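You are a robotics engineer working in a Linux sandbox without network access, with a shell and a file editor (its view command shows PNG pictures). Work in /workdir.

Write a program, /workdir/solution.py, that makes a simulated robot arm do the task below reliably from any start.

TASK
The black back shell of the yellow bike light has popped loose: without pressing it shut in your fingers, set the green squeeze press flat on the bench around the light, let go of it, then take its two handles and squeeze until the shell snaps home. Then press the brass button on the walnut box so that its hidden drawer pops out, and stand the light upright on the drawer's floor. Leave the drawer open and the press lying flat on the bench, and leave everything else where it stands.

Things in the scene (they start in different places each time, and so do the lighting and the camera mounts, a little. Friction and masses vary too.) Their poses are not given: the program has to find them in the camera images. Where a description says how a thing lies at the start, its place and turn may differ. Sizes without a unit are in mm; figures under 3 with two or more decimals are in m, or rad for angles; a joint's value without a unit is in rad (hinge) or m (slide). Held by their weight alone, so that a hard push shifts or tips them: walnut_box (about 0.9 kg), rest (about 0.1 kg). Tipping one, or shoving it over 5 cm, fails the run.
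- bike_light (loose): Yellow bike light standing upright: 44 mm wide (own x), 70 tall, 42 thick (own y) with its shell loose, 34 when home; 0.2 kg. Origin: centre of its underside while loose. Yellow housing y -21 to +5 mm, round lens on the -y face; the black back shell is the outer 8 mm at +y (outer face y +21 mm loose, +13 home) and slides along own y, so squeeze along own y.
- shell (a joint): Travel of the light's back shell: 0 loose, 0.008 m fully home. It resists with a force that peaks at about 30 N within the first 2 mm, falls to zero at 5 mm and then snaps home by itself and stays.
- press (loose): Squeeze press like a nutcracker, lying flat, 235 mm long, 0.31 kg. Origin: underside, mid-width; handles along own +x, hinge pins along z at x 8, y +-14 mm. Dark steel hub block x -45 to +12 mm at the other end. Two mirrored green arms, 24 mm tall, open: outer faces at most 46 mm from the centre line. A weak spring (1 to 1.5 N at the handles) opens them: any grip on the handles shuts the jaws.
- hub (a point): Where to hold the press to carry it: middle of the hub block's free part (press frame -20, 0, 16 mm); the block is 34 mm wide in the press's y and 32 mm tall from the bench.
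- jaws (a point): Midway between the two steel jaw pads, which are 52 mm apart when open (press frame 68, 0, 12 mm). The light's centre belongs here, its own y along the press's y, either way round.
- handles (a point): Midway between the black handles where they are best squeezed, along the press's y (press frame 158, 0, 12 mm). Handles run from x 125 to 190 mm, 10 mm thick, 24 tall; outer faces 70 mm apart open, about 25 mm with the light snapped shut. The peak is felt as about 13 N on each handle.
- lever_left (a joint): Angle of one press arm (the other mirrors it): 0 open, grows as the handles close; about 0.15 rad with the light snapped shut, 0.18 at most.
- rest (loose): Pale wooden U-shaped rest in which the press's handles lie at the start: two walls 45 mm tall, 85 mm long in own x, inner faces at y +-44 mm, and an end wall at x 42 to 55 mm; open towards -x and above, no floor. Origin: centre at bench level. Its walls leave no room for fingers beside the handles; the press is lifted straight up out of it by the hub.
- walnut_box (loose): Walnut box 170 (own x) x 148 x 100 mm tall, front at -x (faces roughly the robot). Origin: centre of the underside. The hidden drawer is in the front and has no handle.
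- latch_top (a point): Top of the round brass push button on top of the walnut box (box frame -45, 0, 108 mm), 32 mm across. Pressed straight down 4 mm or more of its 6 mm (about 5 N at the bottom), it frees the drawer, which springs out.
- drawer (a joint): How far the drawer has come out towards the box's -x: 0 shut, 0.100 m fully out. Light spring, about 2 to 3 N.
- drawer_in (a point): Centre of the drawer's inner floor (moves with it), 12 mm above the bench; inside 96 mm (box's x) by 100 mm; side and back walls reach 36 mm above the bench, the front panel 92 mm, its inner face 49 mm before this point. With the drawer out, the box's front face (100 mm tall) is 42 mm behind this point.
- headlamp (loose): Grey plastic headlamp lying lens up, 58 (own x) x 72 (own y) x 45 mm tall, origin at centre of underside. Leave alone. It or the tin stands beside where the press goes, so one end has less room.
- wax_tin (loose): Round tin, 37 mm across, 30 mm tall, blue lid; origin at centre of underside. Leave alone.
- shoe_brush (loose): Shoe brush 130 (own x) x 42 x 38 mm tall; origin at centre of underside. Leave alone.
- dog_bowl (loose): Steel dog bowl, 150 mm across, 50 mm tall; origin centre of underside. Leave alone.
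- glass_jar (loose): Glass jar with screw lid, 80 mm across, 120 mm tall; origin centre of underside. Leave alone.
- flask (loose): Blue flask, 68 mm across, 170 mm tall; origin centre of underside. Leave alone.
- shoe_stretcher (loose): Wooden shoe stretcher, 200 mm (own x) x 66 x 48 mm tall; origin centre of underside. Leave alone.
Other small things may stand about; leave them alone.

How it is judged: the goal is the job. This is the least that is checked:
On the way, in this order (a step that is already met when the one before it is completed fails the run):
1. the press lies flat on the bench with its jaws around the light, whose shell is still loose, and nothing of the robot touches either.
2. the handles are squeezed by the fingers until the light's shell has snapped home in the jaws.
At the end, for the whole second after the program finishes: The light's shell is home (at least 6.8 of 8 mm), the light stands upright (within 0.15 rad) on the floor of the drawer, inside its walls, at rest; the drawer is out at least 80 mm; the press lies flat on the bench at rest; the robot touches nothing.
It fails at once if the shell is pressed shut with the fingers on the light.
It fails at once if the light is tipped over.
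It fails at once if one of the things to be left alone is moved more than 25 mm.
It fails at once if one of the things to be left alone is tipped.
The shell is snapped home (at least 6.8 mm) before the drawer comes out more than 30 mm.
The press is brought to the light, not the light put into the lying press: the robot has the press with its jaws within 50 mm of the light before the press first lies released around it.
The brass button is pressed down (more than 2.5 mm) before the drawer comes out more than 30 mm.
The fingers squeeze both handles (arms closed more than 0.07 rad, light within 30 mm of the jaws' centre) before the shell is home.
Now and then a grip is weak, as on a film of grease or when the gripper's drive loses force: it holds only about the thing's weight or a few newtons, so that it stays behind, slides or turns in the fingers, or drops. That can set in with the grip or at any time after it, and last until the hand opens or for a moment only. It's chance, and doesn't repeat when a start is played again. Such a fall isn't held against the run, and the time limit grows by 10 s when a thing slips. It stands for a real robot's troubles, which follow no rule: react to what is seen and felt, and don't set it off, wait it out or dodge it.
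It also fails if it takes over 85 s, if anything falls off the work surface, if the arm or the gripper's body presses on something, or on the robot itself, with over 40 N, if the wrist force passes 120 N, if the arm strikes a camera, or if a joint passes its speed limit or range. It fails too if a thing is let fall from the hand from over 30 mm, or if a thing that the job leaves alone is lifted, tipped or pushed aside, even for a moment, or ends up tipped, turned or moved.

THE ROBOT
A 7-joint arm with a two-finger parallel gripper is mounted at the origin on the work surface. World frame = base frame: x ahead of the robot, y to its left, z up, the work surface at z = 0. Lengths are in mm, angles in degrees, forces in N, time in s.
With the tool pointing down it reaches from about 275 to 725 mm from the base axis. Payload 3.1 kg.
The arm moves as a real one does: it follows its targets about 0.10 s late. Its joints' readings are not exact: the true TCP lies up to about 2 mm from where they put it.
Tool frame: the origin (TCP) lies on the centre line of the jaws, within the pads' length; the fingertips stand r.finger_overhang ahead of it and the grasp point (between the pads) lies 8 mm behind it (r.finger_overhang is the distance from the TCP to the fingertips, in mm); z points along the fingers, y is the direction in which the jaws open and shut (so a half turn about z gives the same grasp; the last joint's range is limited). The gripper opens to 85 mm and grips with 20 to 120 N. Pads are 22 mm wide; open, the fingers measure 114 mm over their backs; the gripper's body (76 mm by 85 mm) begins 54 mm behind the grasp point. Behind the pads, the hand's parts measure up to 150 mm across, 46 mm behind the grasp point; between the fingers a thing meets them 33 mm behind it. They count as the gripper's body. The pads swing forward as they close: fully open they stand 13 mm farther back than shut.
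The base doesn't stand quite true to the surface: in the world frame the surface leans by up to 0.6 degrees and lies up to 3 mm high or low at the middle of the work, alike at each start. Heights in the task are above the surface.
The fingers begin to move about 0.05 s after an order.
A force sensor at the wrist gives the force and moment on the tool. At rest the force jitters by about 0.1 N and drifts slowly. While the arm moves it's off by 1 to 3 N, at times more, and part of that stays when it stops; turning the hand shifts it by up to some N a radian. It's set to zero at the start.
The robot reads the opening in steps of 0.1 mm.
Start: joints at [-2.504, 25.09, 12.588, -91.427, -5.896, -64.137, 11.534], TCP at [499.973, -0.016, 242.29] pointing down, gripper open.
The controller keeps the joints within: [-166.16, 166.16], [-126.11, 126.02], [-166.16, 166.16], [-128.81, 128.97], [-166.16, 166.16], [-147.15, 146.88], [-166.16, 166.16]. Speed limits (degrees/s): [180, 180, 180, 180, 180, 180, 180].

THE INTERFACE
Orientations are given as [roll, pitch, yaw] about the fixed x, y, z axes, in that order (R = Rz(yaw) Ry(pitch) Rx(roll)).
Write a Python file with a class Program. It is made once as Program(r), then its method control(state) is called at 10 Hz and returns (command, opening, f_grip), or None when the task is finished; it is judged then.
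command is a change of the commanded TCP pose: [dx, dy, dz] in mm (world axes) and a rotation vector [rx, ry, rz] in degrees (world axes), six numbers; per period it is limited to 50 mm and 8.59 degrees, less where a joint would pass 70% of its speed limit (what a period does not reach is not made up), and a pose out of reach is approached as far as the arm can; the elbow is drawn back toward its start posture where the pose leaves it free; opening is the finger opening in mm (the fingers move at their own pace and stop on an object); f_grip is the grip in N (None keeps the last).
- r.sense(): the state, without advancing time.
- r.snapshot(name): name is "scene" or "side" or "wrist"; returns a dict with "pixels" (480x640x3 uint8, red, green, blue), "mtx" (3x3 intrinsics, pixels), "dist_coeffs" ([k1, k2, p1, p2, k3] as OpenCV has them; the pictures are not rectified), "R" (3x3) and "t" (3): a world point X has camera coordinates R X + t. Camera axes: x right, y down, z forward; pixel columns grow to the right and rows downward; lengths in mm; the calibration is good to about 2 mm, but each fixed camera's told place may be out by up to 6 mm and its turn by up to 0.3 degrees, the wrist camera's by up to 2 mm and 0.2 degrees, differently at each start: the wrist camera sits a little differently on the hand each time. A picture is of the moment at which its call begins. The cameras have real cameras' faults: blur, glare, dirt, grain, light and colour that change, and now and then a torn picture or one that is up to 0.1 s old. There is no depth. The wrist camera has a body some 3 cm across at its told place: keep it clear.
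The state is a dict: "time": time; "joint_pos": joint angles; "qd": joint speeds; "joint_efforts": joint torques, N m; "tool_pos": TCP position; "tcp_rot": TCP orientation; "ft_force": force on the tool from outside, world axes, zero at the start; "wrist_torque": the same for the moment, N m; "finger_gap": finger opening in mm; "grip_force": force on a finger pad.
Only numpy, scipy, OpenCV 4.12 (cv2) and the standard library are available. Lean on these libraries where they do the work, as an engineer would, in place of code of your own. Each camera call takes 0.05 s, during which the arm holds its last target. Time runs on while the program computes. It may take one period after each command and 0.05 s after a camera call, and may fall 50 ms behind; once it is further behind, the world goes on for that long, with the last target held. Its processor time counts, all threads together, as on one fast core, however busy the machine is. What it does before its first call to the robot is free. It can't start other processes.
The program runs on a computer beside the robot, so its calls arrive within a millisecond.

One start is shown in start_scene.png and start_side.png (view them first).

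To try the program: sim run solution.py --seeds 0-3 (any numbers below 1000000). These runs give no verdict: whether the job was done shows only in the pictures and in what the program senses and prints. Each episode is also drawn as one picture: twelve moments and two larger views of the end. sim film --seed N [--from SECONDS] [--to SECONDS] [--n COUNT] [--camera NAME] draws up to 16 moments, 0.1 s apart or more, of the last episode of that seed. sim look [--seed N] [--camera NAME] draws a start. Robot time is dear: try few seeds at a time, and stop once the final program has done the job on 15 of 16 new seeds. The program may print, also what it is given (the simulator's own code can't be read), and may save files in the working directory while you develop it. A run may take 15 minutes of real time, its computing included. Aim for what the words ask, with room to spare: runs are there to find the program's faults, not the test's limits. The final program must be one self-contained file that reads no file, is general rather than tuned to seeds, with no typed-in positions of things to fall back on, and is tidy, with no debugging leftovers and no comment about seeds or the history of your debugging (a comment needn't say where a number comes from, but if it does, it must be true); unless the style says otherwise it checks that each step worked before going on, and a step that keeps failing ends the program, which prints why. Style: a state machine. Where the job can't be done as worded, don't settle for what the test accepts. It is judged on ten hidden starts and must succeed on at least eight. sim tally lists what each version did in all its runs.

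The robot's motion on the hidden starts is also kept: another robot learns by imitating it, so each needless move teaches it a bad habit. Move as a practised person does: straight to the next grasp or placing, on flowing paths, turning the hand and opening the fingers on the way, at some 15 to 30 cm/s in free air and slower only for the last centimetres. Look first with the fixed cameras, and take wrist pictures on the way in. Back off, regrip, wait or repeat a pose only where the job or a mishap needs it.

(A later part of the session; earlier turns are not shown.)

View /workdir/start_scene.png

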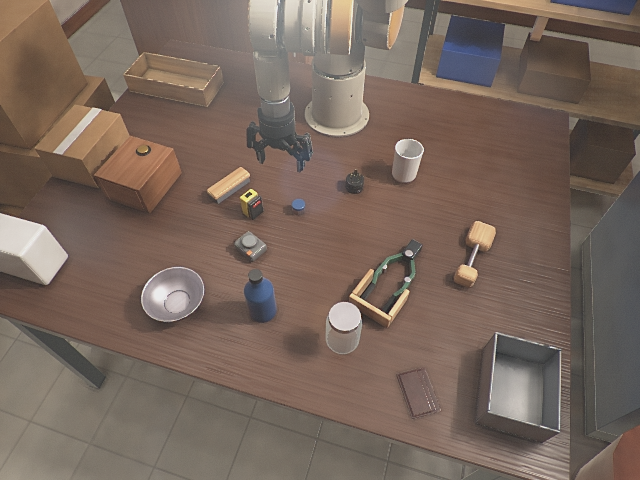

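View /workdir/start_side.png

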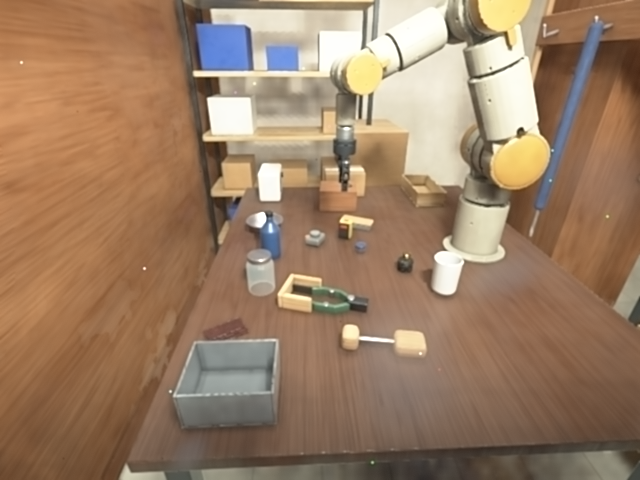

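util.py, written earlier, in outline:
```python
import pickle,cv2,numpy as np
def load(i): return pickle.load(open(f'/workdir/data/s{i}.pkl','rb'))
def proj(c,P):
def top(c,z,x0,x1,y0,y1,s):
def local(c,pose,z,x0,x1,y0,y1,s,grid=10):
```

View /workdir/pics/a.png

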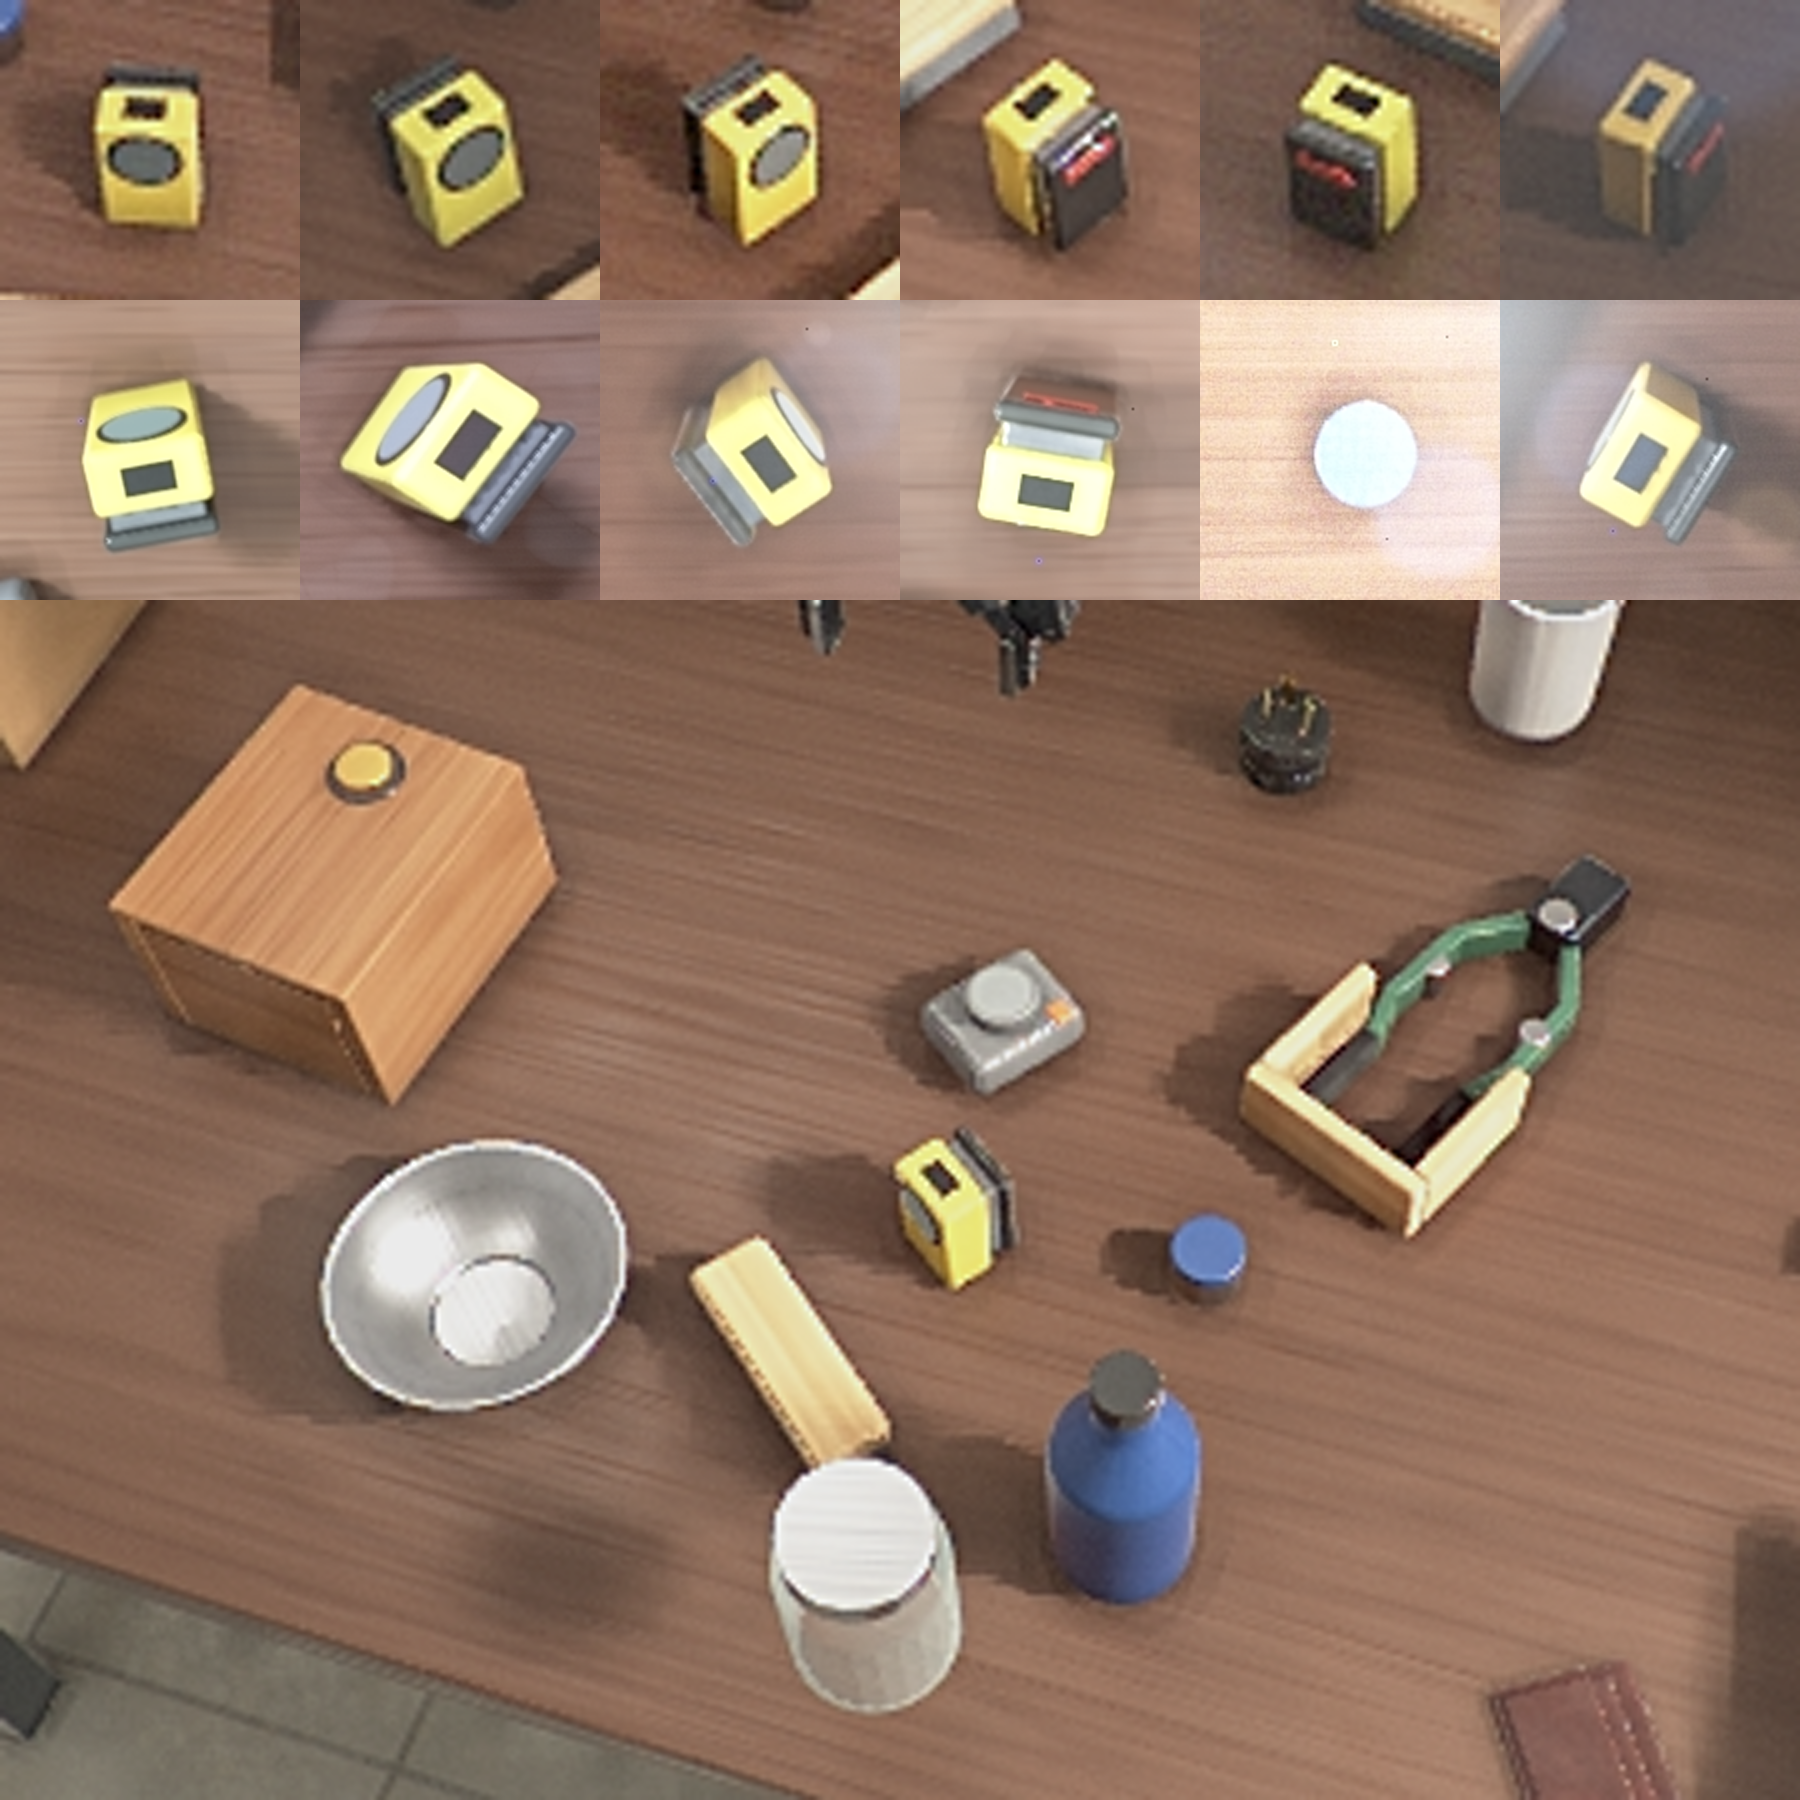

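```bash
cd /workdir; cat > vis.py <<'E'
import cv2
import numpy as np
from scipy import ndimage

# ---------------------------------------------------------------- shape models
# A pose is (x, y, z, yaw) in mm and degrees. A model is a list of convex parts.


class Part:
    """A convex solid between two outlines. Higher layers are drawn over lower ones."""

    def __init__(self, low, top, colour, side=None, layer=0, sharp=True):
        self.points = np.vstack([top, low])
        self.n_top = len(top)
        self.colour = colour
        self.side = side or tuple(0.8 * c for c in colour)
        self.layer = layer
        self.sharp = sharp


def level(outline, z):
    return np.column_stack([outline, np.full(len(outline), float(z))])


def prism(outline, z0, z1, colour, **style):
    return Part(level(outline, z0), level(outline, z1), colour, **style)


def rect(x0, x1, y0, y1):
    return np.array([(x0, y0), (x1, y0), (x1, y1), (x0, y1)], float)


def disc(x, y, radius):
    a = np.linspace(0, 2 * np.pi, 16, endpoint=False)
    return np.column_stack([x + radius * np.cos(a), y + radius * np.sin(a)])


def decal(outline_xz, y, colour):
    """A flat patch on an upright face of constant y."""
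    return Part(np.insert(outline_xz, 1, y, axis=1), np.empty((0, 3)), colour, side=colour, sharp=False)


YELLOW, BLACK, GREY, STEEL = (225, 210, 70), (45, 45, 45), (130, 130, 130), (190, 190, 190)
GREEN, PINE, WALNUT, BLUE = (75, 130, 95), (230, 195, 135), (195, 130, 85), (60, 95, 175)
BRASS, BENCH = (215, 175, 75), (120, 85, 70)


def light_model(shell_face):
    return [prism(rect(-22, 22, -21, 5), 0, 69, YELLOW),
            prism(rect(-18, 18, 5, shell_face - 7.9), 4, 66, GREY, sharp=False),
            prism(rect(-21, 21, shell_face - 8, shell_face), 1, 68, BLACK, sharp=False),
            decal(disc(0, 45, 16), -22, GREY),
            prism(rect(-10.7, 10.7, -14.3, -1.7), 70, 71, BLACK, layer=1)]


def press_model():
    parts = [prism(rect(-45, 12, -17, 17), 0, 31, (55, 58, 62), layer=2),
             prism(disc(1, 0, 10.5), 32, 35, STEEL, layer=3)]
    outer = np.array([(5.5, 18.5), (39, 42.5), (98, 45), (127, 35.5), (190, 35)])
    inner = np.array([(10.5, 10.5), (42, 33.5), (96.5, 35.5), (124, 26), (190, 25)])
    for mirror in ((1, 1), (1, -1)):
        for i, colour in enumerate((GREEN, GREEN, GREEN, BLACK)):
            outline = np.array([outer[i], outer[i + 1], inner[i + 1], inner[i]]) * mirror
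            parts.append(prism(outline, 0, 23.5, colour, sharp=colour == GREEN))
        parts.append(prism(disc(68, 34.5 * mirror[1], 8), 23, 24, STEEL, layer=1, sharp=False))
    return parts


def box_model():
    return [prism(rect(-85, 85, -74, 74), 0, 100, WALNUT),
            prism(disc(-45, 0, 21.5), 100, 102, (70, 65, 60), layer=1),
            prism(disc(-45, 0, 15.5), 106, 108, BRASS, layer=2)]


LIGHT_LOOSE, LIGHT_SHUT, PRESS, BOX = light_model(21), light_model(13), press_model(), box_model()
REST = [prism(rect(*sides), 0, 45, PINE, layer=4, sharp=False)
        for sides in ((111, 196, 44, 57), (111, 196, -57, -44), (196, 209, -57, 57))]
HEADLAMP = [prism(rect(-28, 28, -35, 35), 0, 30, GREY), prism(disc(0, 0, 21), 30, 45, (175, 175, 170), layer=1)]
TIN = [prism(disc(0, 0, 18), 0, 20, (110, 100, 100)), prism(disc(0, 0, 18.5), 20, 30, BLUE, layer=1)]
BRUSH = [prism(rect(-62, 62, -19, 19), 0, 18, (90, 85, 80)), prism(rect(-65, 65, -21, 21), 18, 38, PINE, layer=1)]
FLASK = [prism(disc(0, 0, 34), 0, 115, BLUE),
         Part(level(disc(0, 0, 34), 115), level(disc(0, 0, 15), 150), BLUE, side=BLUE, layer=1),
         prism(disc(0, 0, 16), 150, 170, (70, 70, 65), layer=2)]
JAR = [prism(disc(0, 0, 40), 0, 105, (200, 190, 180)), prism(disc(0, 0, 37), 105, 120, (205, 200, 200), layer=1)]
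BOWL = [Part(level(disc(0, 0, 40), 0), level(disc(0, 0, 75), 50), STEEL)]


def turn(yaw):
    c, s = np.cos(np.radians(yaw)), np.sin(np.radians(yaw))
    return np.array([[c, -s, 0], [s, c, 0], [0, 0, 1]])


def place(pose, points):
    """World coordinates of points given in the frame of a pose."""
    return np.asarray(points, float) @ turn(pose[3]).T + pose[:3]


def wrap(angle):
    return (angle + 180) % 360 - 180


# ---------------------------------------------------------------------- vision
# Brightness and two boosted colour differences.
OPPONENT = np.float32([[1 / 3, 1 / 3, 1 / 3], [1.5, -1.5, 0], [0.6, 0.6, -1.2]])


class View:
    """An undistorted picture with its pinhole camera."""
    maps = {}

    def __init__(self, name, shots):
        shot = shots[-1]
        self.K, self.R, self.t = (np.asarray(shot[k], float) for k in ("mtx", "R", "t"))
        self.eye = -self.R.T @ self.t
        pixels = shot["pixels"]
        if len(shots) > 1:
            pixels = np.median([s["pixels"] for s in shots], axis=0).astype(np.uint8)
        self.size = np.array(pixels.shape[1::-1])
        if name not in self.maps:
            self.maps[name] = cv2.initUndistortRectifyMap(
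                self.K, np.asarray(shot["dist_coeffs"], float), None, self.K, tuple(self.size), cv2.CV_16SC2)
        pixels = cv2.remap(pixels, *self.maps[name], cv2.INTER_LINEAR, borderMode=cv2.BORDER_REPLICATE)
        self.rgb = cv2.GaussianBlur(pixels.astype(np.float32), (0, 0), 0.8)
        self.image = cv2.transform(self.rgb, OPPONENT)

    def project(self, points):
        p = (points @ self.R.T + self.t) @ self.K.T
        return p[..., :2] / np.maximum(p[..., 2:], 20)

    def lift(self, pixel, z):
        """The point at height z that is seen at a pixel."""
        ray = self.R.T @ np.linalg.solve(self.K, [*pixel, 1.0])
        return self.eye + ray * (z - self.eye[2]) / ray[2]

    def sees(self, points, border=0):
        uv = self.project(points)
        return np.all((uv >= border) & (uv < self.size - border), axis=-1)


def faces(model, pose, view):
    """The model's outlines in drawing order: (part, vertex indices, pixels, colour)."""
    drawn = []
    for part in model:
        world = place(pose, part.points)
        uv = view.project(world)
        distance = np.linalg.norm((world.mean(0) - view.eye)[:2])
        hull = cv2.convexHull(uv.astype(np.float32), returnPoints=False).ravel()
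        drawn.append(((part.layer, 0, -distance), part, hull, uv[hull], part.side))
        if part.n_top:
            drawn.append(((part.layer, 1, -distance), part, np.arange(part.n_top), uv[:part.n_top], part.colour))
    return [face[1:] for face in sorted(drawn, key=lambda face: face[0])]


def paint(drawn, corner, size, zoom):
    """A label image of the outlines (0 is the bench), and the colour of each label."""
    labels = np.zeros(size[::-1], np.uint8)
    for label, (_, _, uv, _) in enumerate(drawn, 1):
        points = ((uv - corner + 0.5) * zoom - 0.5) * 16
        cv2.fillConvexPoly(labels, points.astype(np.int32), label, shift=4)
    return labels, np.float32([BENCH] + [face[3] for face in drawn]) @ OPPONENT.T


def match(model, pose, view, reach):
    """Slide the model's picture up to reach mm about a pose; return the best correlation and its pose."""
    drawn = faces(model, pose, view)
    uv = np.vstack([face[2] for face in drawn])
    height = 0.7 * max(part.points[:, 2].max() for part in model) + pose[2]
    per_mm = view.K[0, 0] / np.linalg.norm(view.eye - [*pose[:2], height])
    shrink = max(1, int(np.ceil(np.ptp(uv, axis=0).max() / 70)))
    slide = shrink * int(np.ceil(reach * per_mm / shrink))
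    lo = np.maximum(uv.min(0) - 8 * per_mm, slide // 2).astype(int)
    hi = np.minimum(uv.max(0) + 8 * per_mm, view.size - slide // 2).astype(int)
    cells = (hi - lo) // shrink
    if cells.min() < 8:
        return 0.0, pose
    labels, colours = paint(drawn, lo, tuple(2 * cells), 2 / shrink)
    template = cv2.resize(colours.take(labels, axis=0), tuple(cells), interpolation=cv2.INTER_AREA)
    span = cells * shrink + 2 * slide
    window = cv2.getRectSubPix(view.pixels, tuple(span), tuple(lo - slide + (span - 1) / 2))
    window = cv2.resize(window, tuple(span // shrink), interpolation=cv2.INTER_AREA)
    window = cv2.transform(window.astype(np.float32), OPPONENT)
    _, score, _, peak = cv2.minMaxLoc(cv2.matchTemplate(window, template, cv2.TM_CCOEFF_NORMED))
    anchor = view.project(np.array([*pose[:2], height])) + np.array(peak) * shrink - slide
    return score, np.array([*view.lift(anchor, height)[:2], pose[2], pose[3]])


def best_match(model, poses, view, reach):
    return max((match(model, pose, view, reach) for pose in poses), key=lambda found: found[0])


def find_edges(model, pose, view, reach):
    """Look up to reach pixels across the model's visible edges for the expected step in colour.

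    Returns the model points, the edges' normals in the picture, the pixels found, and how many were sought.
    """
    drawn = faces(model, pose, view)
    labels, colours = paint(drawn, np.zeros(2), tuple(view.size), 1)
    points, normals, owners = [], [], []
    for label, (part, index, uv, _) in enumerate(drawn, 1):
        if not part.sharp:
            continue
        along = np.roll(uv, -1, axis=0) - uv
        length = np.linalg.norm(along, axis=1) + 1e-6
        count = np.clip(length // 6, length > 1.5, 16).astype(int)
        edge = np.repeat(np.arange(len(uv)), count)
        share = ((np.arange(len(edge)) - (np.cumsum(count) - count)[edge] + 0.5) / count[edge])[:, None]
        corners = part.points[index]
        points.append(corners[edge] * (1 - share) + np.roll(corners, -1, axis=0)[edge] * share)
        normal = along[:, ::-1] * (1, -1) / length[:, None]
        normals.append((normal * np.sign(np.sum(normal * (uv - uv.mean(0)), axis=1))[:, None])[edge])
        owners.append(np.full(len(edge), label))
    points, normals, owners = np.vstack(points), np.vstack(normals), np.concatenate(owners)
    inside = view.sees(place(pose, points), reach + 3)
    points, normals, owners = points[inside], normals[inside], owners[inside]
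    uv = view.project(place(pose, points))
    inner, outer = (labels[tuple(np.rint(uv + d * normals).astype(int).T[::-1])] for d in (-1.5, 2))
    step = colours[outer] - colours[inner]
    contrast = np.linalg.norm(step, axis=1)
    keep = (inner == owners) & (outer < owners) & (contrast > 55)
    points, normals, uv, step = points[keep], normals[keep], uv[keep], step[keep] / contrast[keep, None]
    if not len(points):
        return points, normals, uv, 0
    offsets = np.arange(-reach - 1, reach + 1.1, 0.5)
    lines = uv[:, None] + offsets[:, None] * normals[:, None]
    tangents = normals[:, None, ::-1] * (1, -1)
    profile = sum(cv2.remap(view.image, (lines + k * tangents).astype(np.float32), None, cv2.INTER_LINEAR)
                  for k in (-1.5, 0, 1.5)) / 3
    profile = np.einsum("nkc,nc->nk", profile, step)
    rise = profile[:, 4:] - profile[:, :-4]
    peak = rise.argmax(1)
    keep = (rise.max(1) > 5) & (peak > 0) & (peak < rise.shape[1] - 1)
    found = uv + offsets[2:-2][peak, None] * normals
    return points[keep], normals[keep], found[keep], len(points)


def fit_edges(model, pose, view, reaches=(7, 4, 2.5), z_sigma=0.01):
    """Pull a nearly right pose onto the picture's edges. Returns the pose and the share of edges that agree."""
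    z_prior = pose[2]
    for reach in reaches:
        points, normals, found, sought = find_edges(model, pose, view, reach)
        if len(points) < 12:
            return pose, 0.0

        def misses(p):
            return np.sum((view.project(place(p, points)) - found) * normals, axis=1)

        def residuals(p):
            return np.append(misses(p), (p[2] - z_prior) / z_sigma)

        pose = least_squares(residuals, pose, loss="cauchy", f_scale=reach / 4, max_nfev=8, x_scale="jac").x
    return pose, np.sum(np.abs(misses(pose)) < 1.3) / sought


def yellowness(r, g, b):
    return np.minimum(r, g) - b - 0.5 * np.abs(r - g)


def greenness(r, g, b):
    return np.maximum(g - np.maximum(r, b) + 0.3 * (g - r), 0)


def blueness(r, g, b):
    return b - r


def greyness(r, g, b):
    return 1.5 * b - r


def brassiness(r, g, b):
    return 0.3 * r + 0.7 * g - b


def search(view, model, cue, spot, radius, yaws, count=4, reach=25, near=None):
    """Find a thing anywhere in the work area.

    Blobs of the colour cue, of about the given radius, propose where the model's point spot may be;
    the model's picture is then tried there at each yaw.
    """
    sigma = 0.7 * radius * view.K[0, 0] / view.eye[2] * 0.8
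    colour = cv2.resize(cue(*cv2.split(view.rgb)), None, fx=0.5, fy=0.5, interpolation=cv2.INTER_AREA)
    blobs = cv2.GaussianBlur(colour, (0, 0), sigma / 2) - cv2.GaussianBlur(colour, (0, 0), sigma)
    rows, columns = np.nonzero((blobs == ndimage.maximum_filter(blobs, int(sigma) + 3)) & (blobs > 0))
    starts = []
    for i in np.argsort(-blobs[rows, columns]):
        point = view.lift((2 * columns[i] + 0.5, 2 * rows[i] + 0.5), spot[2])
        in_reach = point[0] > 150 and 250 < np.hypot(*point[:2]) < 920 and abs(point[1]) < 620
        if in_reach and (near is None or np.hypot(*(point - near[:3])[:2]) < 260):
            starts.append([np.append(point - turn(yaw) @ spot, yaw) for yaw in yaws])
        if len(starts) == count:
            break
    if not starts:
        return 0.0, None
    score, pose = best_match(model, sum(starts, []), view, reach)
    if len(yaws) > 1:
        spread = (yaws[1] - yaws[0]) * np.array([-0.5, -0.25, 0, 0.25, 0.5])
        centre = place(pose, spot)
        poses = [np.append(centre - turn(yaw) @ spot, yaw) for yaw in pose[3] + spread]
        score, pose = best_match(model, poses, view, 10)
    return score, pose
E
sed -i 's/^from scipy import ndimage/from scipy import ndimage\nfrom scipy.optimize import least_squares/; s/^        self.rgb = cv2.GaussianBlur(pixels/        self.pixels = pixels\n&/' vis.py
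cat > t1.py <<'E'
from vis import *
from util import load
import time,sys,pickle
cv2.setNumThreads(1)
np.set_printoptions(precision=1,suppress=True,linewidth=200)
def draw(im,model,pose,v,col=(0,255,0),k=1,o=(0,0)):
    for part,idx,uv,c in faces(model,pose,v):
        cv2.polylines(im,[(((uv-o+.5)*k-.5)*16).astype(np.int32)],True,col,1,cv2.LINE_AA,4)
if __name__=='__main__':
  ims=[];ALL=[]
  for i in range(24):
    d=load(i); v=View('scene',[d['scene']]); im=cv2.resize(v.pixels[90:390,80:560,::-1],None,fx=4/3,fy=4/3); s=f'{i:2d}';R={}
    for n,a in dict(light=(LIGHT_LOOSE,yellowness,(0,-8,45),22,range(0,360,30),4,20),press=(PRESS+REST,greenness,(68,0,15),55,range(-75,76,15),2,45),
        box=(BOX,brassiness,(-45,0,108),14,range(-60,61,15),8,10),lamp=(HEADLAMP,greyness,(0,0,30),35,range(0,180,30),8,15),tin=(TIN,blueness,(0,0,28),18,[0],6,10),
        brush=(BRUSH,brassiness,(0,0,35),35,range(0,180,20),8,30),flask=(FLASK,blueness,(0,0,70),50,[0],3,30),jar=(JAR,greyness,(0,0,80),55,[0],6,40),bowl=(BOWL,greyness,(0,0,45),75,[0],4,40)).items():
        t=time.process_time(); sc,p=search(v,*a,near=R['light'] if n in('lamp','brush','tin') else None); q=0
        if n in('light','press','box'): p,q=fit_edges(a[0],p,v,(4,2.5))
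        R[n]=p; draw(im,a[0],p,v,k=4/3,o=(80,90)); s+=f' {n} {sc:.2f}'+(f'/{q:.2f}' if q else '')+f' {1000*(time.process_time()-t):3.0f}ms'
    print(s); ims.append(im); ALL.append(R)
  pickle.dump(ALL,open('data/all.pkl','wb'))
  for k in range(2): cv2.imwrite(f'pics/m{k}.png',np.vstack([np.hstack(ims[i:i+3]) for i in range(12*k,12*k+12,3)]))
E
OMP_NUM_THREADS=1 python3 t1.py
```

View /workdir/pics/m0.png

View /workdir/pics/m1.png

```text
 0 light 0.75  70ms press 0.79/0.96  63ms box 0.31/0.16  98ms lamp 0.74  55ms tin 0.90   9ms brush 0.88 116ms flask 0.85  12ms jar 0.84  17ms bowl 0.75  15ms
 1 light 0.63  65ms press 0.71/0.95  59ms box 0.74/1.00  98ms lamp 0.72  56ms tin 0.78   7ms brush 0.79 103ms flask 0.81   8ms jar 0.82  13ms bowl 0.88  11ms
 2 light 0.70/0.93  64ms press 0.65/0.96  57ms box 0.78/1.00  94ms lamp 0.73  53ms tin 0.90   7ms brush 0.70 118ms flask 0.80   9ms jar 0.83  14ms bowl 0.81  12ms
 3 light 0.64  61ms press 0.74/0.96  56ms box 0.69/1.00  89ms lamp 0.75  43ms tin 0.91   7ms brush 0.70 103ms flask 0.79   9ms jar 0.83  14ms bowl 0.77  13ms
 4 light 0.77/1.00  68ms press 0.54/0.91  58ms box 0.34/0.31  96ms lamp 0.76  26ms tin 0.89   7ms brush 0.79  95ms flask 0.84   9ms jar 0.79  14ms bowl 0.77  12ms
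 5 light 0.73/1.00  75ms press 0.75/0.95  62ms box 0.77/1.00  92ms lamp 0.70  44ms tin 0.88   7ms brush 0.82 106ms flask 0.80   9ms jar 0.60  14ms bowl 0.78  12ms
 6 light 0.69/1.00  68ms press 0.59/0.91  61ms box 0.61/0.19  96ms lamp 0.69  51ms tin 0.86  10ms brush 0.84  93ms flask 0.82  12ms jar 0.81  17ms bowl 0.79  15ms
 7 light 0.69  66ms press 0.76/0.90  56ms box 0.82/1.00  92ms lamp 0.75  50ms tin 0.88   7ms brush 0.66 107ms flask 0.87   9ms jar 0.81  15ms bowl 0.83  13ms
 8 light 0.71/1.00  67ms press 0.71/0.84  59ms box 0.51/1.00  96ms lamp 0.83  38ms tin 0.88  10ms brush 0.39  80ms flask 0.77  12ms jar 0.87  17ms bowl 0.95  15ms
 9 light 0.69/0.92  70ms press 0.78/0.96  58ms box 0.27/0.25  92ms lamp 0.74  38ms tin 0.88   8ms brush 0.72 107ms flask 0.83   9ms jar 0.83  15ms bowl 0.83  13ms
10 light 0.76  66ms press 0.74/0.88  61ms box 0.84/1.00 100ms lamp 0.75  47ms tin 0.89  10ms brush 0.70 107ms flask 0.82  11ms jar 0.82  17ms bowl 0.83  15ms
11 light 0.76  62ms press 0.73/0.83  57ms box 0.27/0.31  99ms lamp 0.68  38ms tin 0.89   7ms brush 0.88 105ms flask 0.80   8ms jar 0.83  15ms bowl 0.80  13ms
12 light 0.75  66ms press 0.80/0.95  61ms box 0.85/1.00  99ms lamp 0.74  49ms tin 0.88  10ms brush 0.88 115ms flask 0.81  11ms jar 0.86  17ms bowl 0.81  15ms
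13 light 0.71/1.00  67ms press 0.74/0.83  60ms box 0.84/1.00  92ms lamp 0.73  37ms tin 0.91   8ms brush 0.83 101ms flask 0.86   9ms jar 0.82  15ms bowl 0.86  13ms
14 light 0.72/1.00  72ms press 0.78/0.79  60ms box 0.78/1.00 100ms lamp 0.72  61ms tin 0.80  10ms brush 0.84 117ms flask 0.84  11ms jar 0.82  17ms bowl 0.77  15ms
15 light 0.76  63ms press 0.67/0.88  57ms box 0.31/0.27  95ms lamp 0.78  38ms tin 0.92   8ms brush 0.77  93ms flask 0.86   9ms jar 0.86  14ms bowl 0.77  13ms
16 light 0.79  64ms press 0.81/0.94  59ms box 0.89/1.00  97ms lamp 0.60  54ms tin 0.93  10ms brush 0.80 103ms flask 0.79  12ms jar 0.68  17ms bowl 0.70  15ms
17 light 0.68  60ms press 0.67/0.83  57ms box 0.53/1.00  94ms lamp 0.75  31ms tin 0.91   8ms brush 0.39 100ms flask 0.80   8ms jar 0.79  14ms bowl 0.80  12ms
18 light 0.77/1.00  68ms press 0.80/0.95  58ms box 0.26/0.23  99ms lamp 0.68  57ms tin 0.89  10ms brush 0.71 122ms flask 0.80  12ms jar 0.75  18ms bowl 0.73  15ms
19 light 0.69/0.93  71ms press 0.72/0.96  58ms box 0.75/1.00  92ms lamp 0.69  39ms tin 0.87   7ms brush 0.81 110ms flask 0.79   8ms jar 0.81  13ms bowl 0.81  13ms
20 light 0.60  64ms press 0.70/0.84  65ms box 0.25  94ms lamp 0.61  57ms tin 0.89   9ms brush 0.81  97ms flask 0.80  11ms jar 0.84  17ms bowl 0.58  14ms
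21 light 0.71/1.00  67ms press 0.77/0.95  58ms box 0.78/1.00  92ms lamp 0.72  31ms tin 0.88   7ms brush 0.88 104ms flask 0.82   8ms jar 0.85  14ms bowl 0.84  12ms
22 light 0.66  65ms press 0.52/0.94  61ms box 0.69/1.00  99ms lamp 0.66  61ms tin 0.87   9ms brush 0.79 113ms flask 0.71  11ms jar 0.73  17ms bowl 0.81  15ms
23 light 0.70/1.00  66ms press 0.70/0.95  58ms box 0.71/1.00  94ms lamp 0.71  37ms tin 0.90   7ms brush 0.85  79ms flask 0.81   9ms jar 0.81  15ms bowl 0.80  12ms
```

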